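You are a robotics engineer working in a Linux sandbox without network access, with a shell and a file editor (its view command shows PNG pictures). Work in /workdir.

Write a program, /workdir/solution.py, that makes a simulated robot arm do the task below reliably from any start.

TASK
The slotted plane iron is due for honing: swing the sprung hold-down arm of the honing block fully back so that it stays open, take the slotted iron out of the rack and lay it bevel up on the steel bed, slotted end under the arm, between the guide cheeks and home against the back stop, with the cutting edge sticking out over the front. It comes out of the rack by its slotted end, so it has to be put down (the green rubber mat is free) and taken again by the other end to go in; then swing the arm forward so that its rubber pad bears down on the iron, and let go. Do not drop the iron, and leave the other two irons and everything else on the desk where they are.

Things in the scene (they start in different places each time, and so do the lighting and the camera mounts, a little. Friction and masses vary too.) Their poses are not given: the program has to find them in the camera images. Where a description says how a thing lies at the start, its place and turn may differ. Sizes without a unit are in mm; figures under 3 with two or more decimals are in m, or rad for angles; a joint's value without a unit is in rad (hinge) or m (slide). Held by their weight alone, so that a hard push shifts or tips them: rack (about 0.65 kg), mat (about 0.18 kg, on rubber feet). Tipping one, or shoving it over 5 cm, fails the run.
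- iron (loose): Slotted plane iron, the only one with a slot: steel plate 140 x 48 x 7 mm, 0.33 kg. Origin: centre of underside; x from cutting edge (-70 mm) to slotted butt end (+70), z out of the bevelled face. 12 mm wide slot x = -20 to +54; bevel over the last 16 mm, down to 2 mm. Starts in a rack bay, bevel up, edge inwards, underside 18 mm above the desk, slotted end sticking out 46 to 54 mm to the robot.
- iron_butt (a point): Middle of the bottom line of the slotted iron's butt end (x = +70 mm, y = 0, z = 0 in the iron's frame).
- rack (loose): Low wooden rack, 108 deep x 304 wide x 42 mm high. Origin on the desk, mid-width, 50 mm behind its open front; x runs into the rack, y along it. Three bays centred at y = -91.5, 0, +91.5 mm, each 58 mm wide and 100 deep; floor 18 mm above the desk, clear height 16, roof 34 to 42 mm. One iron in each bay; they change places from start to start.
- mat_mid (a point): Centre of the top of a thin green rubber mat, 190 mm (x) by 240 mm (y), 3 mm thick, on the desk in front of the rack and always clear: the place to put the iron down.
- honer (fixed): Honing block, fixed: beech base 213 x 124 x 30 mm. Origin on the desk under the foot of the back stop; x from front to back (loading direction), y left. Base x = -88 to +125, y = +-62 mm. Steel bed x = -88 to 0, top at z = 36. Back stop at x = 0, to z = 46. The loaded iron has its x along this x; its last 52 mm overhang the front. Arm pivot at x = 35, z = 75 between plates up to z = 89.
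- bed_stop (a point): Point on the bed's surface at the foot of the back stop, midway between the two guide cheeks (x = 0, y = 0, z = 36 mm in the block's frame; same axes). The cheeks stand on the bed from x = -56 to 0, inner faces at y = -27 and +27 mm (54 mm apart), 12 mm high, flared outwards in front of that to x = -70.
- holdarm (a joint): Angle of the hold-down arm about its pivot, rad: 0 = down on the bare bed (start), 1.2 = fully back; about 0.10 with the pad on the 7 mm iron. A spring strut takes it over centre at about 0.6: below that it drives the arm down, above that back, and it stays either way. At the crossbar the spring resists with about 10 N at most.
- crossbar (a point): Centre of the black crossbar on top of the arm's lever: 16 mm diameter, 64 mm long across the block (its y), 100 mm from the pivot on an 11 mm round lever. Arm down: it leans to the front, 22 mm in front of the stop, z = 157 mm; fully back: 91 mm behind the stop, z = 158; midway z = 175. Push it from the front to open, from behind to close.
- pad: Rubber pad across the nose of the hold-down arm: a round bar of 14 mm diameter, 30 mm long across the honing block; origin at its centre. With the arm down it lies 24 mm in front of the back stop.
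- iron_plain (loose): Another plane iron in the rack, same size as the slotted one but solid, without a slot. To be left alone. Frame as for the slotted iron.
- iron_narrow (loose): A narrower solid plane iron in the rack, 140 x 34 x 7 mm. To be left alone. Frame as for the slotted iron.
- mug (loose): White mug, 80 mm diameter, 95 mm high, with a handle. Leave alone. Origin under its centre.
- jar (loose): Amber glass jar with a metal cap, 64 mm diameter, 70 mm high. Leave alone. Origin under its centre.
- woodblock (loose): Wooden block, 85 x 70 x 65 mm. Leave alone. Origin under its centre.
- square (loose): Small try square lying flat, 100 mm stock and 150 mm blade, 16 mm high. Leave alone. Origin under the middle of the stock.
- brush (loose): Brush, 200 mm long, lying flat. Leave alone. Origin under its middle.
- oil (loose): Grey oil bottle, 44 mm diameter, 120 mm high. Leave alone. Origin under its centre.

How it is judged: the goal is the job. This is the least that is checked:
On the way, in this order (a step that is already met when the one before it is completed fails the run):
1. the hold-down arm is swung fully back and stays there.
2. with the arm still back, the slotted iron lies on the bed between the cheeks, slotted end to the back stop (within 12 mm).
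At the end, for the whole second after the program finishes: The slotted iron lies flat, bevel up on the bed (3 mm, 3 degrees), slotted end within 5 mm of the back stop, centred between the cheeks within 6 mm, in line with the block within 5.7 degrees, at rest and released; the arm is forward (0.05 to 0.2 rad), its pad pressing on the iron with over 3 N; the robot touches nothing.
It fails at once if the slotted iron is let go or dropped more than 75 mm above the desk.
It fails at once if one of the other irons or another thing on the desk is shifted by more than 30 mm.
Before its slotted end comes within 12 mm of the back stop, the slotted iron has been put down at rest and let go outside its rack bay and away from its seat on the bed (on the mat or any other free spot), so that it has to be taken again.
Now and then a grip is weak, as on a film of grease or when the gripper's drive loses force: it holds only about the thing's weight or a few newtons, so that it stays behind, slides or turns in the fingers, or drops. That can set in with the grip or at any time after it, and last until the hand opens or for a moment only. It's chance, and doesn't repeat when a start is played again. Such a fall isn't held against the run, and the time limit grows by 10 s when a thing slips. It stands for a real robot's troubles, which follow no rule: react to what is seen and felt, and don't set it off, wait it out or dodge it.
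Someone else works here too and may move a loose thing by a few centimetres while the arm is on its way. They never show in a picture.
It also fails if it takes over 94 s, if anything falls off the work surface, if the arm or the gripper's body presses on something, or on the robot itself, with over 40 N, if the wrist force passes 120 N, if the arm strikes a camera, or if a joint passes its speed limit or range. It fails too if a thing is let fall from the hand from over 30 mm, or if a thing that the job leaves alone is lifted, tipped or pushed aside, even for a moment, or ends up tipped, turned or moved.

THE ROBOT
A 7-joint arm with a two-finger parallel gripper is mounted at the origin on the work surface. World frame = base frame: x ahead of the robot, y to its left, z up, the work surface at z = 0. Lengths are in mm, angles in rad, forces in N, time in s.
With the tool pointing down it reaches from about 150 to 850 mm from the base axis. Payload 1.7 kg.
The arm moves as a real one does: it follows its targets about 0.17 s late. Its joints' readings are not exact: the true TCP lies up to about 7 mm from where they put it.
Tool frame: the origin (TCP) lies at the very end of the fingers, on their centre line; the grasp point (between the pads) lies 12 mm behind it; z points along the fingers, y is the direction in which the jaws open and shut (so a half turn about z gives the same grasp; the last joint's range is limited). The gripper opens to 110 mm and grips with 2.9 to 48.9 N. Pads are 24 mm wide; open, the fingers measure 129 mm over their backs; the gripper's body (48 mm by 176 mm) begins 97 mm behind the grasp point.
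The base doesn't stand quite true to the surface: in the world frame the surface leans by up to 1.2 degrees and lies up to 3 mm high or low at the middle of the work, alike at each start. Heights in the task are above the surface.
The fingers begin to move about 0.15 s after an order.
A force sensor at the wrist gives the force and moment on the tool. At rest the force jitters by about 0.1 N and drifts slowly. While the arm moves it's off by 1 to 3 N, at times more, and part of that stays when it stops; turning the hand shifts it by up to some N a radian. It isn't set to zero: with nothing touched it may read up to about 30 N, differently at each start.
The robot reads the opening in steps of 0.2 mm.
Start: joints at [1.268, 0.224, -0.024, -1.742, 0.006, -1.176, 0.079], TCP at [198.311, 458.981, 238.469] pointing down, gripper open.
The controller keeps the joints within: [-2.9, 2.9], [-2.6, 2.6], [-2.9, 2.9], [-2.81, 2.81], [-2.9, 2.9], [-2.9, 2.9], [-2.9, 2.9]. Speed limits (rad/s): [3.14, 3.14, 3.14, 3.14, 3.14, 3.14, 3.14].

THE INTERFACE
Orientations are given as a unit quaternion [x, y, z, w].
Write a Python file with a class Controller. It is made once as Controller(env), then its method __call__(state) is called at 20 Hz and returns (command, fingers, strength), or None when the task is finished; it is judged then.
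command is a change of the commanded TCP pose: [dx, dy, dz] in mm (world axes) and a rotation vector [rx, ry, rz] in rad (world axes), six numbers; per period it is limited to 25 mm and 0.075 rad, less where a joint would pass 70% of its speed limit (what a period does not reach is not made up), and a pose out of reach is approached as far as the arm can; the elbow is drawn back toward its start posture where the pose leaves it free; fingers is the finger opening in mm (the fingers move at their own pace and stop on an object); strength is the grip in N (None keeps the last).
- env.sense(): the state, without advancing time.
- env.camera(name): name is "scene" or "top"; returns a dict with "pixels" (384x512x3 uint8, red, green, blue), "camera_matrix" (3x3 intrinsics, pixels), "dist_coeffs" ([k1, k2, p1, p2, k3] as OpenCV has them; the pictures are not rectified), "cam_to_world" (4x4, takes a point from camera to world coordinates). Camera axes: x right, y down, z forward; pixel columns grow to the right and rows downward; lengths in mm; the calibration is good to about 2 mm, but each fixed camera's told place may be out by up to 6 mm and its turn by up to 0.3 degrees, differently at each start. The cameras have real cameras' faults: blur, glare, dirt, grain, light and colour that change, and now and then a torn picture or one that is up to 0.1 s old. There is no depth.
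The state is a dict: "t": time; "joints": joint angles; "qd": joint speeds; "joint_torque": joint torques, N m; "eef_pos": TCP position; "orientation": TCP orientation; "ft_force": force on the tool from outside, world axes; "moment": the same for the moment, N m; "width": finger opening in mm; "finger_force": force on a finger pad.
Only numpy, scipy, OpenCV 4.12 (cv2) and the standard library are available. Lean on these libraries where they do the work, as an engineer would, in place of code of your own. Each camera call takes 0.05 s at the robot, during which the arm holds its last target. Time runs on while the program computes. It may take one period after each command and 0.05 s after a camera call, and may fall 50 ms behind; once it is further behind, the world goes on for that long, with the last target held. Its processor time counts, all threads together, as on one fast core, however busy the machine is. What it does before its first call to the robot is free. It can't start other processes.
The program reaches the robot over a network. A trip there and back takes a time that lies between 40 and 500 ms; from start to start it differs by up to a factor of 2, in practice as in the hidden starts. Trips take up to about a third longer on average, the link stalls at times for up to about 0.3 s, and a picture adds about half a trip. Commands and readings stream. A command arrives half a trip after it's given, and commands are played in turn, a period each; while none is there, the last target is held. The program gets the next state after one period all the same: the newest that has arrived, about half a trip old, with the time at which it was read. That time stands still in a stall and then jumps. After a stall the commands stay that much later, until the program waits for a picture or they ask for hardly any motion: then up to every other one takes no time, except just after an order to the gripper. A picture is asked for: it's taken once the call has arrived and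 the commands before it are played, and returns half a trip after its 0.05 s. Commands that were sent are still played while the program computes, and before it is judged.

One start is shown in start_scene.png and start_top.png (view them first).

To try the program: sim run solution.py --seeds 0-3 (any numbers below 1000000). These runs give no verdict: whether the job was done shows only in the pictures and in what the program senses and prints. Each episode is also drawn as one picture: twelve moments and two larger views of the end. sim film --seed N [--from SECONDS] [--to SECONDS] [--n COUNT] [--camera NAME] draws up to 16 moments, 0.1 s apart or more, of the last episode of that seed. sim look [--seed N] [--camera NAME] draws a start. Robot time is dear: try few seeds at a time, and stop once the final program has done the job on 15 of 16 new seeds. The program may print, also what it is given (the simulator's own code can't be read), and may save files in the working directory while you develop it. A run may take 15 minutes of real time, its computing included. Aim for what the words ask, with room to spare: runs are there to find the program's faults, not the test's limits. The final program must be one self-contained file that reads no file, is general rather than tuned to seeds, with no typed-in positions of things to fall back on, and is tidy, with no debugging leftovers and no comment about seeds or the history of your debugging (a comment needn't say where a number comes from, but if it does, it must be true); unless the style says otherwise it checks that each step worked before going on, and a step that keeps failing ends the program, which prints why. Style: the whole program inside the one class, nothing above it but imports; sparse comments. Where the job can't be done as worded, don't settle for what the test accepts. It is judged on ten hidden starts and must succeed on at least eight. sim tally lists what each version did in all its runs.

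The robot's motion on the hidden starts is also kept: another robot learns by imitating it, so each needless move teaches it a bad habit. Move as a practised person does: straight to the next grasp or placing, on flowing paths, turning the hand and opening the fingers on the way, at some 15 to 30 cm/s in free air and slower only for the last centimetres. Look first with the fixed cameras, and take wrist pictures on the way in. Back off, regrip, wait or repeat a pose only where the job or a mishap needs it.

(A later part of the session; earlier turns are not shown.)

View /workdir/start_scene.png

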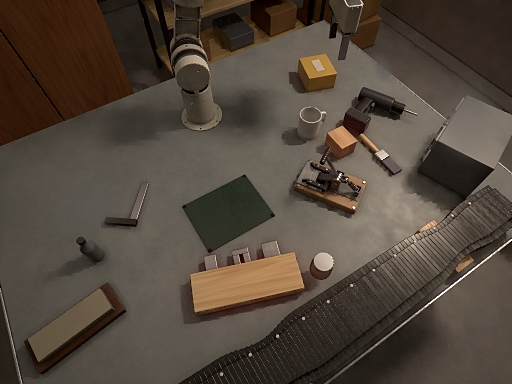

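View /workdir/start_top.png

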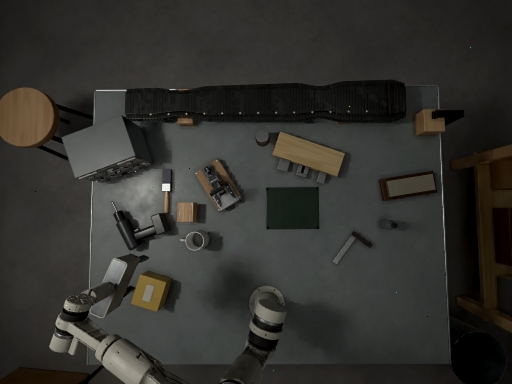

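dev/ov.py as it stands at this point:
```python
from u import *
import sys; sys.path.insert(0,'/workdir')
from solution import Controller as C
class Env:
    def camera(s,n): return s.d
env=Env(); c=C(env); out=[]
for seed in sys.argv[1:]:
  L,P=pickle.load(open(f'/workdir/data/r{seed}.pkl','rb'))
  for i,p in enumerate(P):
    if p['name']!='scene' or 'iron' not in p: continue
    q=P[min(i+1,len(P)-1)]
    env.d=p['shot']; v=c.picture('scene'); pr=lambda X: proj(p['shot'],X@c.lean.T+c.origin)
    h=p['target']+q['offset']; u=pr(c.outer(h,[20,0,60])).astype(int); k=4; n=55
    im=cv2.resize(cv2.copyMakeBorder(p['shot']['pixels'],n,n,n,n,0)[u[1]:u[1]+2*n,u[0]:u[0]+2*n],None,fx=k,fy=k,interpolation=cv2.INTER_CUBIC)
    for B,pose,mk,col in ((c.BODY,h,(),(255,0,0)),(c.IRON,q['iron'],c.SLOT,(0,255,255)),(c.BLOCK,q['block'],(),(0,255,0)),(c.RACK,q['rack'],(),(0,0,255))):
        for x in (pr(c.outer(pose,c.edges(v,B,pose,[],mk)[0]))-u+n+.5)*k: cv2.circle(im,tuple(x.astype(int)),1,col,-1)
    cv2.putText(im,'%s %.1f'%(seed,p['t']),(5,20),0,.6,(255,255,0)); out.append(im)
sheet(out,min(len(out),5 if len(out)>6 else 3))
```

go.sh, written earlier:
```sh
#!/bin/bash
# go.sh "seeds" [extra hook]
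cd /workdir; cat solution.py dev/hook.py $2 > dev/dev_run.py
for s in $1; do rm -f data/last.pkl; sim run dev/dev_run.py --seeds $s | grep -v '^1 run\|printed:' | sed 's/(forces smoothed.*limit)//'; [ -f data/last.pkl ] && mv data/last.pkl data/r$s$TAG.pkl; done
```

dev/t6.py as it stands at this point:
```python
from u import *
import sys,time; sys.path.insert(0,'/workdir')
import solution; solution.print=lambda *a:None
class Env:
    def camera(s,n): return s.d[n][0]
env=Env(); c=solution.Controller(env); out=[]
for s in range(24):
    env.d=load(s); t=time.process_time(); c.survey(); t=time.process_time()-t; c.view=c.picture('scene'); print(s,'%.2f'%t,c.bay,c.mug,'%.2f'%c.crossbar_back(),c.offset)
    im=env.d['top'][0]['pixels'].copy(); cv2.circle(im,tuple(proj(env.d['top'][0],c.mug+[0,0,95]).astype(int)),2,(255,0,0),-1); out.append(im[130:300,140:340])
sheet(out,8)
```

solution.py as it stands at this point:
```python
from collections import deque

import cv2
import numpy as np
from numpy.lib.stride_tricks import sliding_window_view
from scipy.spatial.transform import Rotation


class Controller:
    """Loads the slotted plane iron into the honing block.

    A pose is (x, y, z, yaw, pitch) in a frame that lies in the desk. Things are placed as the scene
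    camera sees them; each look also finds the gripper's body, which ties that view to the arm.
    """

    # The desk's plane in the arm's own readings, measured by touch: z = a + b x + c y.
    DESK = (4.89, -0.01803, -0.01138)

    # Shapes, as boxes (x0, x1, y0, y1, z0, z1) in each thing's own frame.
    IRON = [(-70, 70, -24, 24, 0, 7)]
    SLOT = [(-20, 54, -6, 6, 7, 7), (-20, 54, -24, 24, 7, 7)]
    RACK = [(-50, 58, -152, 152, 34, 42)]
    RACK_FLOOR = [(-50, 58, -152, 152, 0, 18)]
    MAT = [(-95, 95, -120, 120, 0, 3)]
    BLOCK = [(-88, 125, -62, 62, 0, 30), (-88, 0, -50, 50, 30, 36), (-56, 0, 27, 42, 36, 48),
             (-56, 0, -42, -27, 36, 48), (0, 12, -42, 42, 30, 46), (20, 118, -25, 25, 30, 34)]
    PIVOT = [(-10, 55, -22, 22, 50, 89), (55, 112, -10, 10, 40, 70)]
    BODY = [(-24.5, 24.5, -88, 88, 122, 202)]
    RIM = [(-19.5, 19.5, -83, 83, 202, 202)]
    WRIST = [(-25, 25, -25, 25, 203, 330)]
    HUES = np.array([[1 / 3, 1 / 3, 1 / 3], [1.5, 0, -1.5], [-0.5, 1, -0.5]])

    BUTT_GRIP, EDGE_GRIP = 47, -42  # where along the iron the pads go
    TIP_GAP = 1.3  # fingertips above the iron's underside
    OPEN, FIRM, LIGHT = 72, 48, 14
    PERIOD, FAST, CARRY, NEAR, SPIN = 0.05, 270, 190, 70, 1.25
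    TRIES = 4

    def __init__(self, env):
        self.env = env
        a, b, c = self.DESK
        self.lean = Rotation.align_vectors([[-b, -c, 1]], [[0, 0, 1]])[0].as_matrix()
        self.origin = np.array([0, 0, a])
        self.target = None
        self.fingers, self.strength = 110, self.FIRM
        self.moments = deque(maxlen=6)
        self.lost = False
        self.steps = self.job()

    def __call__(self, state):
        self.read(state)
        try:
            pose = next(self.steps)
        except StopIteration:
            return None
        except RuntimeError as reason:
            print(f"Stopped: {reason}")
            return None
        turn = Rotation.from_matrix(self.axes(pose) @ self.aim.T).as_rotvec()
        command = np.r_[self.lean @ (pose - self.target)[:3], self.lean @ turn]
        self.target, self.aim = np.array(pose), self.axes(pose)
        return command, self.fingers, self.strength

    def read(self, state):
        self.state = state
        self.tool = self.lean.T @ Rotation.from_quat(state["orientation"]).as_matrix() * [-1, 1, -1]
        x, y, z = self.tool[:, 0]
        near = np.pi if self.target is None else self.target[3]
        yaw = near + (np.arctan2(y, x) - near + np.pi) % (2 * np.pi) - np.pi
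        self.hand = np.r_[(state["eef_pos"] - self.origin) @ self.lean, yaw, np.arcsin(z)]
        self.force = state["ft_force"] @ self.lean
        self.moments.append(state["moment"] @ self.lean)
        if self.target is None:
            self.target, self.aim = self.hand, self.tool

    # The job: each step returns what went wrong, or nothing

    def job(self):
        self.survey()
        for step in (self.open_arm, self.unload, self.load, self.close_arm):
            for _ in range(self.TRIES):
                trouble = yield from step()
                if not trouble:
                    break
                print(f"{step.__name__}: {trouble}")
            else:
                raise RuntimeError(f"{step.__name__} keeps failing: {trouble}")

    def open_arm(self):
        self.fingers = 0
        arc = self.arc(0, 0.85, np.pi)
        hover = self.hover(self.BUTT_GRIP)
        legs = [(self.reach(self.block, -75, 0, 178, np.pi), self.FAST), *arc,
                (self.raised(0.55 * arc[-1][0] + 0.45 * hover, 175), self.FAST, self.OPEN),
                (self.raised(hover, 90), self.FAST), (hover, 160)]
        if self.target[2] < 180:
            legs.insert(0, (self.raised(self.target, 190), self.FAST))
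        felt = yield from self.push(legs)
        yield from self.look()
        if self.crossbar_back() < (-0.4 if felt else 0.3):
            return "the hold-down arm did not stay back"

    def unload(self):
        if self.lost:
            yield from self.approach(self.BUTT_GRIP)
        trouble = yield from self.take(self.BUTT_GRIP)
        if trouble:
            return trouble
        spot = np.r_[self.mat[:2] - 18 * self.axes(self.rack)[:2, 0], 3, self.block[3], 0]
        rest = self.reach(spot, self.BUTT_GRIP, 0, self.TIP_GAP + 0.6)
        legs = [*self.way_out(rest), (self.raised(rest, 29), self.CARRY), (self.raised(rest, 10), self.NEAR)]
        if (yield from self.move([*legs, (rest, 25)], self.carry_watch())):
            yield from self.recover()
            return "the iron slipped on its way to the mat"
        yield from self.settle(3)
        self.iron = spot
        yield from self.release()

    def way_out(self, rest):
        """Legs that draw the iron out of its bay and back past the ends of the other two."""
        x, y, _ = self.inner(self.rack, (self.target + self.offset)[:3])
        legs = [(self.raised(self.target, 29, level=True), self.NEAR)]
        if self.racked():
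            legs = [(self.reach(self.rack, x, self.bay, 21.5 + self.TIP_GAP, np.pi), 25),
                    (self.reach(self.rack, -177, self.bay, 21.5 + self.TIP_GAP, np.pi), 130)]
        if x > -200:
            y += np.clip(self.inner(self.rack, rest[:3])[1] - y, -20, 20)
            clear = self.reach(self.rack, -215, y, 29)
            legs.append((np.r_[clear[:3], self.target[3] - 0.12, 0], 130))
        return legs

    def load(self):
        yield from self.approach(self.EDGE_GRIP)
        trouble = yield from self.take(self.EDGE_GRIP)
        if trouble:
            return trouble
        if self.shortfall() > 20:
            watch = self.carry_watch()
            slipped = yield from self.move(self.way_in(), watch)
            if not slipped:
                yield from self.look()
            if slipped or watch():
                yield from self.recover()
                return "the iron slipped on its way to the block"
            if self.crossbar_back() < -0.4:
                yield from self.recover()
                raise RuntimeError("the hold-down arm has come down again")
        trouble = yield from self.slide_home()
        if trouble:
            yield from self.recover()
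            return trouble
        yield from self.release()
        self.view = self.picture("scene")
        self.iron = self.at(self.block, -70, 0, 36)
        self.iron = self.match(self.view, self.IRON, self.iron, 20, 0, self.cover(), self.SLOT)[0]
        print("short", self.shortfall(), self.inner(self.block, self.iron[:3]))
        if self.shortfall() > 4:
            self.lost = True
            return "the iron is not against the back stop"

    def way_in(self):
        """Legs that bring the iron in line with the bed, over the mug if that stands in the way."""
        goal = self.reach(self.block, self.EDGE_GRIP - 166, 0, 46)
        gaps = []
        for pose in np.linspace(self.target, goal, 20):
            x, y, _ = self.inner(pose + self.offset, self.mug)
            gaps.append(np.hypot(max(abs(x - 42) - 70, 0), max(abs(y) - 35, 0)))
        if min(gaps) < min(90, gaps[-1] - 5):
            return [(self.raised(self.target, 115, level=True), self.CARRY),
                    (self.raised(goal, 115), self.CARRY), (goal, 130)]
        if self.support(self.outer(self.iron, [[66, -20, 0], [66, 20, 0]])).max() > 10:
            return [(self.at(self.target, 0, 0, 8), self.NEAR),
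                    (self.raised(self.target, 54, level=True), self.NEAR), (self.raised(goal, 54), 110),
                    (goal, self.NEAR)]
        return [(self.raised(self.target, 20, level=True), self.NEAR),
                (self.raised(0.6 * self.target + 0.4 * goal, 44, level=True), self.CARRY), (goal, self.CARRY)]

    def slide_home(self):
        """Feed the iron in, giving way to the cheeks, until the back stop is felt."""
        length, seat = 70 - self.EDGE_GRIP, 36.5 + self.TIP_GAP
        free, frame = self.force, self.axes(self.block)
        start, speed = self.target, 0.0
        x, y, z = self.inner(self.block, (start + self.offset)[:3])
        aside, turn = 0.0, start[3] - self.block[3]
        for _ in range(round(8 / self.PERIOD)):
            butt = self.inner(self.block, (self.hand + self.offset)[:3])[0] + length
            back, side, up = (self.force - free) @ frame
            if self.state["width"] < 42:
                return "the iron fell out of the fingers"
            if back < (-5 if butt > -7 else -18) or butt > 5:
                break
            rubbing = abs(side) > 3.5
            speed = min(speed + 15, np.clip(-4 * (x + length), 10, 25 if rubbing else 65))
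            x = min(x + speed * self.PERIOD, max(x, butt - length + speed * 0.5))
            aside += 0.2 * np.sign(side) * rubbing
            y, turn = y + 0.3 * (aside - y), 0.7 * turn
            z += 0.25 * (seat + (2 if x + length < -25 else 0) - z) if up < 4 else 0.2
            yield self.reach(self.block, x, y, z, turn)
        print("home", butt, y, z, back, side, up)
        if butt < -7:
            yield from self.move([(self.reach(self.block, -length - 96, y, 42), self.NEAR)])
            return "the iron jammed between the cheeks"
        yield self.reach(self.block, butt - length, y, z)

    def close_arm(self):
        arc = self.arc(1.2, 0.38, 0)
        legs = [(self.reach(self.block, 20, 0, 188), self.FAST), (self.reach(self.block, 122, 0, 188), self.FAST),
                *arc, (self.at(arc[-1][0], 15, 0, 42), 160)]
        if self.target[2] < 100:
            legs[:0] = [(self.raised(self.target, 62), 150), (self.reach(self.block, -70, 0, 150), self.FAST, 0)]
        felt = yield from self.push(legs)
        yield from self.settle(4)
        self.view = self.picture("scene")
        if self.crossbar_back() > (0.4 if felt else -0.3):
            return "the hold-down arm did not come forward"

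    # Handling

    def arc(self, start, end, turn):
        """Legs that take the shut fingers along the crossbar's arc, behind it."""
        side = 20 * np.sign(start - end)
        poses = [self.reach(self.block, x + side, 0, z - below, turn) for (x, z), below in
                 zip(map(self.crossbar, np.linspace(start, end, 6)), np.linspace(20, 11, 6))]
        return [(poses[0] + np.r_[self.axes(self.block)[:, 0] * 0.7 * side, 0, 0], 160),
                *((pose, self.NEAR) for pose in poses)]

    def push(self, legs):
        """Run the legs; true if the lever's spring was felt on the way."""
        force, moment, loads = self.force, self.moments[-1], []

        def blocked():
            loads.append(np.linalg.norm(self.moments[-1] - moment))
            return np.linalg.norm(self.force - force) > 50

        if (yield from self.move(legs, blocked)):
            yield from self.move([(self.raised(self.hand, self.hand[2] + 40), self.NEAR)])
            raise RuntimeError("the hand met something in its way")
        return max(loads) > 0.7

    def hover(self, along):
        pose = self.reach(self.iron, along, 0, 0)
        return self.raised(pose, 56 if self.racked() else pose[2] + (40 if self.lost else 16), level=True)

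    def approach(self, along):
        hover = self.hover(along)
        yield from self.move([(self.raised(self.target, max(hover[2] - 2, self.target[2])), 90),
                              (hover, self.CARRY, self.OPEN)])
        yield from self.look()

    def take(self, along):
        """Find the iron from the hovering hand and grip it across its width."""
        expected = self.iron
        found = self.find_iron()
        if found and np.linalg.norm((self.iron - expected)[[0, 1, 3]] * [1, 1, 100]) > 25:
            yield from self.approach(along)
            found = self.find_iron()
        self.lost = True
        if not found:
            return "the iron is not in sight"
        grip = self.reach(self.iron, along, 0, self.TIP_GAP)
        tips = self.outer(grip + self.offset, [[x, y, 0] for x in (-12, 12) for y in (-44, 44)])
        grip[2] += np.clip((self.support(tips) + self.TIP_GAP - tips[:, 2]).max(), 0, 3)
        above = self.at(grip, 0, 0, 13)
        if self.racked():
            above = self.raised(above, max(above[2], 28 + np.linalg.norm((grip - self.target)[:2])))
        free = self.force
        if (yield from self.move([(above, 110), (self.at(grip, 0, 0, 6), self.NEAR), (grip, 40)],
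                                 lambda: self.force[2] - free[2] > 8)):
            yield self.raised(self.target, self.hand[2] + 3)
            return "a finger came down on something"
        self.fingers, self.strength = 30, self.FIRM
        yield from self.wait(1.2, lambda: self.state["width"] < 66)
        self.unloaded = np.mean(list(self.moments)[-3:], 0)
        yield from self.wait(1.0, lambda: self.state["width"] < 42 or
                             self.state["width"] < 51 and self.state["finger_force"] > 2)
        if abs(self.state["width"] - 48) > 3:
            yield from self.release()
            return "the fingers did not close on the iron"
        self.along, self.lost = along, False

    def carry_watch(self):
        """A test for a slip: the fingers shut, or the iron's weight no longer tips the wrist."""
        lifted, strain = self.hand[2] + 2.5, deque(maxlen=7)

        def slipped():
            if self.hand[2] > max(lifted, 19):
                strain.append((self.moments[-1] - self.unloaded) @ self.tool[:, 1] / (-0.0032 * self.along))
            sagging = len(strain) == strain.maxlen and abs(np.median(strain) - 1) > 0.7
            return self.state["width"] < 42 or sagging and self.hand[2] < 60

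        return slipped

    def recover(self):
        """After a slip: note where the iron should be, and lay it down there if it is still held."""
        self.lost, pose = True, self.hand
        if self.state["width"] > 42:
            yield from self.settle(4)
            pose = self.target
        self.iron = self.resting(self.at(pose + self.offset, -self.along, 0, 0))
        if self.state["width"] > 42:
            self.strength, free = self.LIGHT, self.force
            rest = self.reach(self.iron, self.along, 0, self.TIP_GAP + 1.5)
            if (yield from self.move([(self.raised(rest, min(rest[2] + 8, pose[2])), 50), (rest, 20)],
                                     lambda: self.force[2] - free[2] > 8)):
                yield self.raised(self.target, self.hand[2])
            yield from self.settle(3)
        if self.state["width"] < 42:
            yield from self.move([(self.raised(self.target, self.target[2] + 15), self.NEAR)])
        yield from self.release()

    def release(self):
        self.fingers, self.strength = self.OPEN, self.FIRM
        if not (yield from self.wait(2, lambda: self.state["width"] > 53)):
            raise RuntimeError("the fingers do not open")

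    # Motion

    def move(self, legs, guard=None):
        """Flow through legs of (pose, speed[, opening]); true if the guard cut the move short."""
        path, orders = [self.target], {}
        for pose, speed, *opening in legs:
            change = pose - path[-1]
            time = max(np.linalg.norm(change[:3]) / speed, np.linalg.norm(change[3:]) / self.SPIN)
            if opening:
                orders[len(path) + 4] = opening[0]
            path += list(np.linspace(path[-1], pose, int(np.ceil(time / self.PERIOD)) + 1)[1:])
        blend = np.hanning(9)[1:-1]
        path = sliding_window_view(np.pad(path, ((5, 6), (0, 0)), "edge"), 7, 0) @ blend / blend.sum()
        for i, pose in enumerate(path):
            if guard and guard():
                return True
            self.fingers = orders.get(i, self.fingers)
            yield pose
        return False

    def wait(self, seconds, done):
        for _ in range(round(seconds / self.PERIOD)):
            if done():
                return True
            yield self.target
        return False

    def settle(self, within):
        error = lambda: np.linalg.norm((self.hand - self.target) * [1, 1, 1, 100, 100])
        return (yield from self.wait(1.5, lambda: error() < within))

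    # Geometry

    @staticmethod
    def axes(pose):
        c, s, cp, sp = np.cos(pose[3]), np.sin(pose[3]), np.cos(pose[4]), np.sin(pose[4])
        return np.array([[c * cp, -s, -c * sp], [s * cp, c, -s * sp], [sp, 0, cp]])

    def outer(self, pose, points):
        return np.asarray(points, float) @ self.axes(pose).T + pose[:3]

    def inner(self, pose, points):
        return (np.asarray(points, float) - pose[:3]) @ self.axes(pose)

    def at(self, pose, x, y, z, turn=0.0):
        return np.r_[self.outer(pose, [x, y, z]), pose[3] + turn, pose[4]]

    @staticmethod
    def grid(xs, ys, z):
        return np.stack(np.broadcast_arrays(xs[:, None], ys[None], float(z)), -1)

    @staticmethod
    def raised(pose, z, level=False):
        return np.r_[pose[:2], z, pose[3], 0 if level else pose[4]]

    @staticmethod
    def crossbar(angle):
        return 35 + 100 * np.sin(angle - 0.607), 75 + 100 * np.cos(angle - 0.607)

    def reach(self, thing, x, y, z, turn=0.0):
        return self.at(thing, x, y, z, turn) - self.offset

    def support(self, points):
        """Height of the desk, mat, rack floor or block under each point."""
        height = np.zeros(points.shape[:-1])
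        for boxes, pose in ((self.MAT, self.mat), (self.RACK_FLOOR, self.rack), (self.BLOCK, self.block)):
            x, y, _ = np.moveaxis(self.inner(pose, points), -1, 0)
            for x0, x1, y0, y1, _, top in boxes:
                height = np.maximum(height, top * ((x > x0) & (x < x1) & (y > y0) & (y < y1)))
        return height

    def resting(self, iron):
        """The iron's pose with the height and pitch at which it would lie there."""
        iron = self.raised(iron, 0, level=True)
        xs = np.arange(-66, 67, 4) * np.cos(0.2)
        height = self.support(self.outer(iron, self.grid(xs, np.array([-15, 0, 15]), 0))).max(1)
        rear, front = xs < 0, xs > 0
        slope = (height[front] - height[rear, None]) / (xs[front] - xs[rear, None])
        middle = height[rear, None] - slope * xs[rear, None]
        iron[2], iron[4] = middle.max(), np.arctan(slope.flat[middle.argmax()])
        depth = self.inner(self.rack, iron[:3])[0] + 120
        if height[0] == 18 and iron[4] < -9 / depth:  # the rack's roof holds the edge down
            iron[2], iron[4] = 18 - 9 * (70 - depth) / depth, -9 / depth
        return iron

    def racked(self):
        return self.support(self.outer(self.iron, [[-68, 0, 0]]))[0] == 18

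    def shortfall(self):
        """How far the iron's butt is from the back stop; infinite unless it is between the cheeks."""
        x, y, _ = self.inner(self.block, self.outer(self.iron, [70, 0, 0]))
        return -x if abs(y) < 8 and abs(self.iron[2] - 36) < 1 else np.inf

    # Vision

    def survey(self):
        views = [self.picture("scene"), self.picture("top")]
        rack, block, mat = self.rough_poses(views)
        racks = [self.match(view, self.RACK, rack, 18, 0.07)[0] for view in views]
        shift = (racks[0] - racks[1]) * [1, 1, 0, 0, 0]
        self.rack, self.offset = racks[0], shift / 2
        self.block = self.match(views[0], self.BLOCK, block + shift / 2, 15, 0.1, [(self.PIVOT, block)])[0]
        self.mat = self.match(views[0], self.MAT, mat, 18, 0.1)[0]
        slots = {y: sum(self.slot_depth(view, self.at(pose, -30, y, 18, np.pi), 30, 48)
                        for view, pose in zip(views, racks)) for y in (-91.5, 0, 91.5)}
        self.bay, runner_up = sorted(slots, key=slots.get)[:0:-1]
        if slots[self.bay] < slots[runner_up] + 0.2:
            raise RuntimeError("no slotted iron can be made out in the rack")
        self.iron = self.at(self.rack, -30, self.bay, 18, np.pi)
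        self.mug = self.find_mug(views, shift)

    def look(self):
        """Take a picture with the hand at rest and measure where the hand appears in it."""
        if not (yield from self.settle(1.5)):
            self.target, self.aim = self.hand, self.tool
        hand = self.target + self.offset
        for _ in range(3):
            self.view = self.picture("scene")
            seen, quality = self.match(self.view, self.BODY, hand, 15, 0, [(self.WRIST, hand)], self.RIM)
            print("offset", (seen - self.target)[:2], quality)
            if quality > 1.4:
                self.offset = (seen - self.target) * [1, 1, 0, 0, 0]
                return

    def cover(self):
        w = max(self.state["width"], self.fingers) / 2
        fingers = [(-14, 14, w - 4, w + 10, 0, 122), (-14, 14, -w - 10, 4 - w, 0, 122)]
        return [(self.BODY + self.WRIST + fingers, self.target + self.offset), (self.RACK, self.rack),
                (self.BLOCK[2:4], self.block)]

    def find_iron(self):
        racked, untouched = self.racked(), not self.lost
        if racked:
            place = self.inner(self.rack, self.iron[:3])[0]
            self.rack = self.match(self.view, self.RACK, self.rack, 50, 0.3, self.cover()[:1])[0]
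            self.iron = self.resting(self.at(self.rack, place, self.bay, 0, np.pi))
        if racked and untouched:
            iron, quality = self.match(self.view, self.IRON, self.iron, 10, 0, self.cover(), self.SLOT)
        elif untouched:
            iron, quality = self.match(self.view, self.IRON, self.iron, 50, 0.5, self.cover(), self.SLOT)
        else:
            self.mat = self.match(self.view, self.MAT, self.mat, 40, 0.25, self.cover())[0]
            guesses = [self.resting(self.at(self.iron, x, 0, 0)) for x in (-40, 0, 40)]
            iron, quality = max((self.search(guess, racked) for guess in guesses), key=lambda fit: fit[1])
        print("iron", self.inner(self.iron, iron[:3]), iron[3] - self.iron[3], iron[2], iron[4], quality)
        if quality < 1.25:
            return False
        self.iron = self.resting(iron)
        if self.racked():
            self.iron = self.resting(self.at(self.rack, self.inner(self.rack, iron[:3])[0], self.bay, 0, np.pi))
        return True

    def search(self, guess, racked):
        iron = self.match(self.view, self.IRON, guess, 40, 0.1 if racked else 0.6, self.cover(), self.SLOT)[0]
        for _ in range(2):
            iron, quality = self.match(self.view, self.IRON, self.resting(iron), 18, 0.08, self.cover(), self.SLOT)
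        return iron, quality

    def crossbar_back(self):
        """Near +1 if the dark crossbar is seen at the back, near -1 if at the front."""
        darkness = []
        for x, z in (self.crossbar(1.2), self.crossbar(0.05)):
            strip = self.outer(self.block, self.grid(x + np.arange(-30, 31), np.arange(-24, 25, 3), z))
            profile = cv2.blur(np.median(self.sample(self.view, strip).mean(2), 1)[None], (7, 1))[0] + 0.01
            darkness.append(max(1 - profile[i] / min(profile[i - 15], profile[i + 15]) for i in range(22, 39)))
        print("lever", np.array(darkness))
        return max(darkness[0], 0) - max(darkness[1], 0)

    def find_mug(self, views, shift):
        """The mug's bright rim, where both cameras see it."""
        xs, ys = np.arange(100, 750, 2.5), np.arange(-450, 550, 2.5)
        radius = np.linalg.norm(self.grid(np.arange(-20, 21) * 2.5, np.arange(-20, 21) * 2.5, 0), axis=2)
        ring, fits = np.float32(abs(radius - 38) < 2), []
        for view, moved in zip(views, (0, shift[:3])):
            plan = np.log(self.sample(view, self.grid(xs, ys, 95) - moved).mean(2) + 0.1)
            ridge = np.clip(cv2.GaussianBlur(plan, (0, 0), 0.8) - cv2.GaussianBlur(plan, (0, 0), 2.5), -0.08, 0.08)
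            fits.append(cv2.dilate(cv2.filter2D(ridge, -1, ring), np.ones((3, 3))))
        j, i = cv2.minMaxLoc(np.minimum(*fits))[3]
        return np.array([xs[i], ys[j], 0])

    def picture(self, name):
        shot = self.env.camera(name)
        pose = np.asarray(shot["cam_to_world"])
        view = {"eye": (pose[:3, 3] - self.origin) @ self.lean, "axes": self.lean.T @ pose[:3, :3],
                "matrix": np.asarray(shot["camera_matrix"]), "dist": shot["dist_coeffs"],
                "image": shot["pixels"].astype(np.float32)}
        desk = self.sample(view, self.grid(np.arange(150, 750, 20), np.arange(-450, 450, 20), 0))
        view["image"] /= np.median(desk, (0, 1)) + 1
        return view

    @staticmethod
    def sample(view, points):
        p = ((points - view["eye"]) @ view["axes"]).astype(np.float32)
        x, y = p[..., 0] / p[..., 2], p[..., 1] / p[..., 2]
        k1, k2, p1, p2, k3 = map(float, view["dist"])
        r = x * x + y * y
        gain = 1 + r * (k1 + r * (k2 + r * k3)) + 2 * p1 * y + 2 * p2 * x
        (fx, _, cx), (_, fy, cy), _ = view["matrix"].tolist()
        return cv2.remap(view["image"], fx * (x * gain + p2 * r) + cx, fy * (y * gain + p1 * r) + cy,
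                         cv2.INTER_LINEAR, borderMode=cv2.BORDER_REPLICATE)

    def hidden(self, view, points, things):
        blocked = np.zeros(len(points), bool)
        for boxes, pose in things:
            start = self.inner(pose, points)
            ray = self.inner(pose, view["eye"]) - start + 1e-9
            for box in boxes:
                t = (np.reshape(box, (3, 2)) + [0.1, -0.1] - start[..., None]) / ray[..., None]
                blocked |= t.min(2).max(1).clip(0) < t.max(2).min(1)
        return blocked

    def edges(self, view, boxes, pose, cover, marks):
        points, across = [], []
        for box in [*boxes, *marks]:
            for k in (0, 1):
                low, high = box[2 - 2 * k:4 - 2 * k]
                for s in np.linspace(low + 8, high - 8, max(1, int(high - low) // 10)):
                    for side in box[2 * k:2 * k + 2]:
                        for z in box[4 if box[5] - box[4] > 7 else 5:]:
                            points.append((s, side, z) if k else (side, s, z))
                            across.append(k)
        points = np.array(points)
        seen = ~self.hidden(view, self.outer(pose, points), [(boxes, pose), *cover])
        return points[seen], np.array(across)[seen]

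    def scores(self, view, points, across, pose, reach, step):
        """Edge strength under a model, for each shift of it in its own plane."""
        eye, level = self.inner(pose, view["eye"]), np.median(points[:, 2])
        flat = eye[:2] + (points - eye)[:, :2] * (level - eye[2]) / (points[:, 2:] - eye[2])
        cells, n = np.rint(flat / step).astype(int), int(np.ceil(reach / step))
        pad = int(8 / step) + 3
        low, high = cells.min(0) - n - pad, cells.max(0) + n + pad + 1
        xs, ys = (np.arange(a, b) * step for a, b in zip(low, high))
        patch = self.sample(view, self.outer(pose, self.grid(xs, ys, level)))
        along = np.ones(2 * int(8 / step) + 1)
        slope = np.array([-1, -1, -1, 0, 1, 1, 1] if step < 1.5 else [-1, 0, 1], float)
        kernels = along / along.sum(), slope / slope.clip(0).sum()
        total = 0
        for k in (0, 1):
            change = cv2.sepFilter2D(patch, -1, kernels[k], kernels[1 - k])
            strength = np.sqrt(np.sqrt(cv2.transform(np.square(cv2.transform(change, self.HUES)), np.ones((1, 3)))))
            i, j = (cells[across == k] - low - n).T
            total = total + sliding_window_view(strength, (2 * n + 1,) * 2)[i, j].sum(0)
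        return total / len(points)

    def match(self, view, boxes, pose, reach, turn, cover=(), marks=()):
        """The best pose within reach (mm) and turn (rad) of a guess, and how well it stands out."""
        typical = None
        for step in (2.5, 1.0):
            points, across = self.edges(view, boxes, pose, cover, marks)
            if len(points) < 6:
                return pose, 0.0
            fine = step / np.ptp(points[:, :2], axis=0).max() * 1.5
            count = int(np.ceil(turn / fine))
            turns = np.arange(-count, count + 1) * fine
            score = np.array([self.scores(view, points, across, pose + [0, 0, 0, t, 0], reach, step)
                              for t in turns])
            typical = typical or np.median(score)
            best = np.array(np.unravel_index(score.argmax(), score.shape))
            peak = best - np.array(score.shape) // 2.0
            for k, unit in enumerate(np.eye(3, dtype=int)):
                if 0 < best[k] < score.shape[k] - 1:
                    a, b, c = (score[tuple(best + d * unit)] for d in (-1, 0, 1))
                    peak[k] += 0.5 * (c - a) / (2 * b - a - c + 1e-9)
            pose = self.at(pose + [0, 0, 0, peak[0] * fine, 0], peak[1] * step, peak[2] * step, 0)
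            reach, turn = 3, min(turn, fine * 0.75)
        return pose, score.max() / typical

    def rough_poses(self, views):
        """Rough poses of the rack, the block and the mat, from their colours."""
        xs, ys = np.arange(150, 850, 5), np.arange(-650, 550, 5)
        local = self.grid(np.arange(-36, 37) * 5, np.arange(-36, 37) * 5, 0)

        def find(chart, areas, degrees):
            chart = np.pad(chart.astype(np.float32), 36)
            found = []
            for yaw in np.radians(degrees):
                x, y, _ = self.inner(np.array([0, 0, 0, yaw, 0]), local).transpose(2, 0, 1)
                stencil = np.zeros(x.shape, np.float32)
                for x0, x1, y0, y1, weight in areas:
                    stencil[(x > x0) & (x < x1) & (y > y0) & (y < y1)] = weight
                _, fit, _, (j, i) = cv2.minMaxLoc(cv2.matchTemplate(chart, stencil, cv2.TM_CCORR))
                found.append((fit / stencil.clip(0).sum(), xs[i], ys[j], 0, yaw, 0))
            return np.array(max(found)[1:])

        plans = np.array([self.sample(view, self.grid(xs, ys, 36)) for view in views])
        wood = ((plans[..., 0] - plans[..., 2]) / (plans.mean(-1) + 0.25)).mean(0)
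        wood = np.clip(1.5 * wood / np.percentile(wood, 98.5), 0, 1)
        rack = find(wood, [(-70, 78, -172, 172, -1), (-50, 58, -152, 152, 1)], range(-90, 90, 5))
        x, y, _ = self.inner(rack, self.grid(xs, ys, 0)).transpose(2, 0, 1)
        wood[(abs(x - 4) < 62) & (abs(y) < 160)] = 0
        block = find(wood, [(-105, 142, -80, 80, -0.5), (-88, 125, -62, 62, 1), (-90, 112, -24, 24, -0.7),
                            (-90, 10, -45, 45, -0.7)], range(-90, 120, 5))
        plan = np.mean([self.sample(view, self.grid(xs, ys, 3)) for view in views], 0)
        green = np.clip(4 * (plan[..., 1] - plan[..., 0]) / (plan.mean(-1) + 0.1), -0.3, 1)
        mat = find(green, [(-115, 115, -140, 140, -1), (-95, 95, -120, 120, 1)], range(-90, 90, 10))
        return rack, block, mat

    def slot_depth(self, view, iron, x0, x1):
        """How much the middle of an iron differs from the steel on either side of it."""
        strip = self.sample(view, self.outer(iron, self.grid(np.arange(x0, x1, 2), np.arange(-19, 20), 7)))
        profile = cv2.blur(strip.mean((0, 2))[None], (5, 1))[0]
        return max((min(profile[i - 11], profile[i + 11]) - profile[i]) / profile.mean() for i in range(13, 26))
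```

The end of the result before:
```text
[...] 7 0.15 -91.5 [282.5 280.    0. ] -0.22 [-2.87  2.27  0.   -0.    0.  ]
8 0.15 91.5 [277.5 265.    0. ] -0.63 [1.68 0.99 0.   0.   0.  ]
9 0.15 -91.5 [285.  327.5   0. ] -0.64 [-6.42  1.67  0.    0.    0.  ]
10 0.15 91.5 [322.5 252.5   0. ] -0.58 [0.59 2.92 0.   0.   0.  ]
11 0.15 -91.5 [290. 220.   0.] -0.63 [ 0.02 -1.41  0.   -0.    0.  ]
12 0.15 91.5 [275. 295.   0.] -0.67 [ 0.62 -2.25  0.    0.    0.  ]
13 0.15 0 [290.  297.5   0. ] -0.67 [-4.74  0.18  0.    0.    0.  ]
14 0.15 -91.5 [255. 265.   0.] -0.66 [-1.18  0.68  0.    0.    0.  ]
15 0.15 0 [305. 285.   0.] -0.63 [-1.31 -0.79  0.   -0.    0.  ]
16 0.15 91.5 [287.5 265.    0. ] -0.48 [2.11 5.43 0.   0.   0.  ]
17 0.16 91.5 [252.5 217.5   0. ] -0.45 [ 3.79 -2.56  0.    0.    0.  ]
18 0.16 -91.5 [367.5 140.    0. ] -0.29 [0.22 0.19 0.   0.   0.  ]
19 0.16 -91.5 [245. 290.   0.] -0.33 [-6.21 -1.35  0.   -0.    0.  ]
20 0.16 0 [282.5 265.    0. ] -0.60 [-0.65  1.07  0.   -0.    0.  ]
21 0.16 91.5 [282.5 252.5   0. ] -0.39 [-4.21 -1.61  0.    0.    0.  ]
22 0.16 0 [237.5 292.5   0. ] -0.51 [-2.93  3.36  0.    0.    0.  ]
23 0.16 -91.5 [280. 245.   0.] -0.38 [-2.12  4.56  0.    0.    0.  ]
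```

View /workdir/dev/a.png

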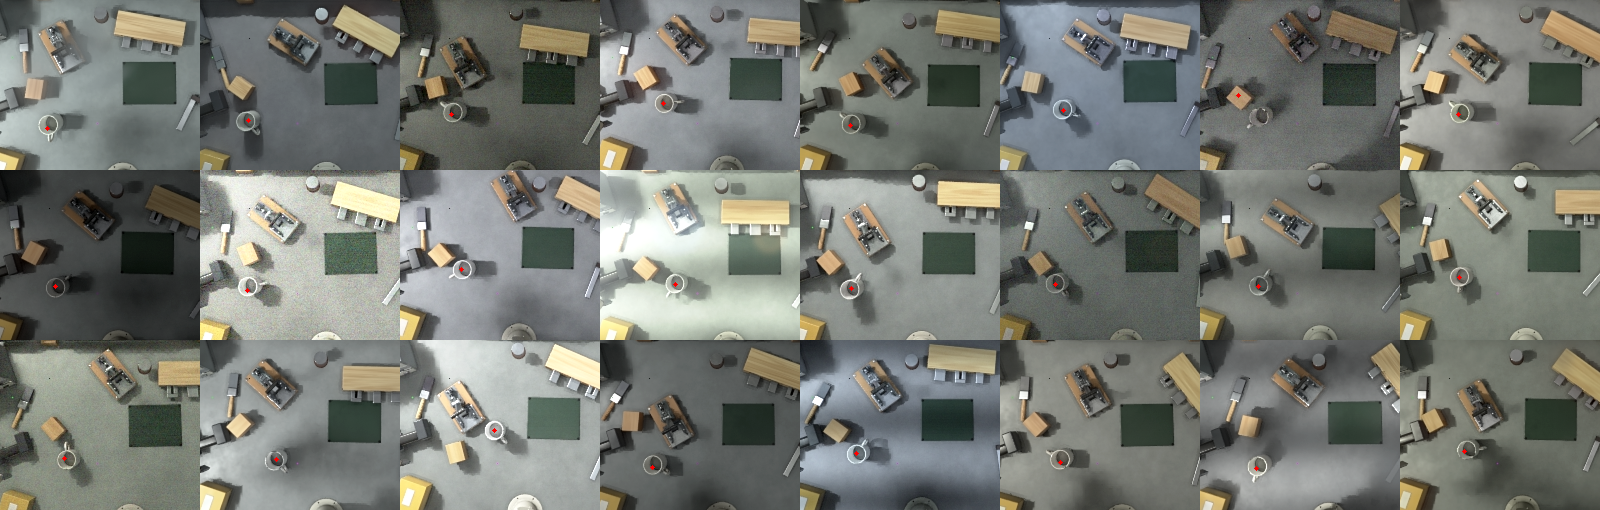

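```bash
cd /workdir/dev; sed -i 's/self.grid(xs, ys, 95) - moved).mean(2) + 0.1)/self.grid(xs, ys, 95) - moved).min(2) + 0.1)/' ../solution.py; sed -i 's/solution.print=lambda \*a:None/solution.print=lambda *a:print(*a,end=" ")/' t6.py; python3 t6.py | cut -c1-70; ./go.sh "3 0"; python3 ov.py 3 0
```

View /workdir/dev/a.png

```text
lever [0.04 0.4 ] 0 0.33 -91.5 [242.5 307.5   0. ] -0.36 [-6.87  0.13 
lever [-0.01  0.58] 1 0.17 91.5 [272.5 327.5   0. ] -0.58 [ 2.05 -3.73
lever [-0.08  0.03] 2 0.16 0 [290.  292.5   0. ] -0.03 [-5.37  2.69  0
lever [-0.02  0.61] 3 0.16 91.5 [310. 270.   0.] -0.61 [-2.08  2.18  0
lever [-0.03  0.64] 4 0.17 0 [245.  317.5   0. ] -0.64 [-0.95  1.42  0
lever [0.01 0.73] 5 0.17 91.5 [305. 250.   0.] -0.72 [-0.83 -0.56  0. 
lever [0.01 0.55] 6 0.17 -91.5 [282.5 260.    0. ] -0.54 [ 0.64  2.72 
lever [-0.    0.22] 7 0.16 -91.5 [282.5 280.    0. ] -0.22 [-2.87  2.2
lever [0.   0.63] 8 0.16 91.5 [277.5 265.    0. ] -0.63 [1.68 0.99 0. 
lever [-0.37  0.64] 9 0.16 -91.5 [285.  327.5   0. ] -0.64 [-6.42  1.6
lever [0.   0.58] 10 0.16 91.5 [322.5 252.5   0. ] -0.58 [0.59 2.92 0.
lever [0.01 0.64] 11 0.16 -91.5 [290. 220.   0.] -0.63 [ 0.02 -1.41  0
lever [-0.02  0.67] 12 0.16 91.5 [275. 295.   0.] -0.67 [ 0.62 -2.25  
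lever [-0.01  0.67] 13 0.16 0 [290.  297.5   0. ] -0.67 [-4.74  0.18  
lever [-0.    0.66] 14 0.16 -91.5 [255. 265.   0.] -0.66 [-1.18  0.68 
lever [-0.01  0.63] 15 0.16 0 [305. 285.   0.] -0.63 [-1.31 -0.79  0. 
lever [0.01 0.49] 16 0.16 91.5 [287.5 265.    0. ] -0.48 [2.11 5.43 0.
lever [-0.04  0.45] 17 0.16 91.5 [252.5 217.5   0. ] -0.45 [ 3.79 -2.5
lever [-0.24  0.29] 18 0.16 -91.5 [367.5 140.    0. ] -0.29 [0.22 0.19
lever [0.07 0.4 ] 19 0.16 -91.5 [245. 290.   0.] -0.33 [-6.21 -1.35  0
lever [0.01 0.61] 20 0.16 0 [282.5 265.    0. ] -0.60 [-0.65  1.07  0.
lever [-0.01  0.39] 21 0.16 91.5 [282.5 252.5   0. ] -0.39 [-4.21 -1.6
lever [-0.    0.51] 22 0.16 0 [237.5 292.5   0. ] -0.51 [-2.93  3.36  
lever [0.14 0.52] 23 0.17 -91.5 [280. 245.   0.] -0.38 [-2.12  4.56  0
seed 3: ran (40.71 s, 0.53 s of it while the program computed)
  peaks : {'wrist_N': 18.59, 'joint_speed': 0.35}
     6.37 offset [1.81 2.76] 2.2
     6.37 lever [0.76 0.  ]
     6.37 iron [8.6  0.95 0.  ] 0.0 18.0 0.0 1.54
    10.46 unload: the iron slipped on its way to the mat
    11.76 offset [1.77 2.07] 2.24
    11.76 iron [-12.69   0.82  -0.7 ] 0.01 11.85 -0.14 2.06
    17.07 unload: the iron slipped on its way to the mat
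    18.07 offset [2.39 1.03] 2.39
    18.07 iron [-0.24  0.08  0.  ] -0.0 3.0 0.0 2.28
    24.41 offset [3.15 0.95] 2.28
    24.41 iron [2.75 0.21 0.  ] -0.01 3.0 0.0 2.9
    27.63 load: the iron slipped on its way to the block
    28.48 offset [1.6  0.62] 2.1
    28.48 iron [-5.62 -4.32  0.  ] -0.03 3.0 0.0 2.22
    31.88 offset [ 0.82 -0.46] 1.68
    31.88 lever [0.77 0.01]
    34.43 home -2.33 -0.0 37.8 -6.85 -0.5 1.41
    34.82 short 1.27 [-71.27   2.11  36.  ]
    39.15 lever [-0.02  0.73]
seed 3 drawn, picture: /workdir/pics/film_32_3.png
seed 0: ran (26.28 s, 0.16 s of it while the program computed)
  peaks : {'wrist_N': 29.03, 'joint_speed': 0.36}
     6.51 offset [-5.12  2.06] 2.23
     6.51 lever [ 0.31 -0.03]
     6.51 iron [-4.37 -1.98  0.  ] 0.0 18.0 0.0 1.76
    13.68 offset [-5.33  2.94] 1.8
    13.68 iron [2.56 3.05 0.  ] -0.03 3.0 0.0 2.55
    17.40 offset [-6.83  4.37] 1.68
    17.40 lever [ 0.29 -0.03]
    19.99 home -5.12 -3.55 37.8 -5.75 -0.99 1.36
    20.38 short 2.75 [-72.75   2.06  36.  ]
    24.74 lever [0.06 0.55]
seed 0 drawn, picture: /workdir/pics/film_33_0.png
```

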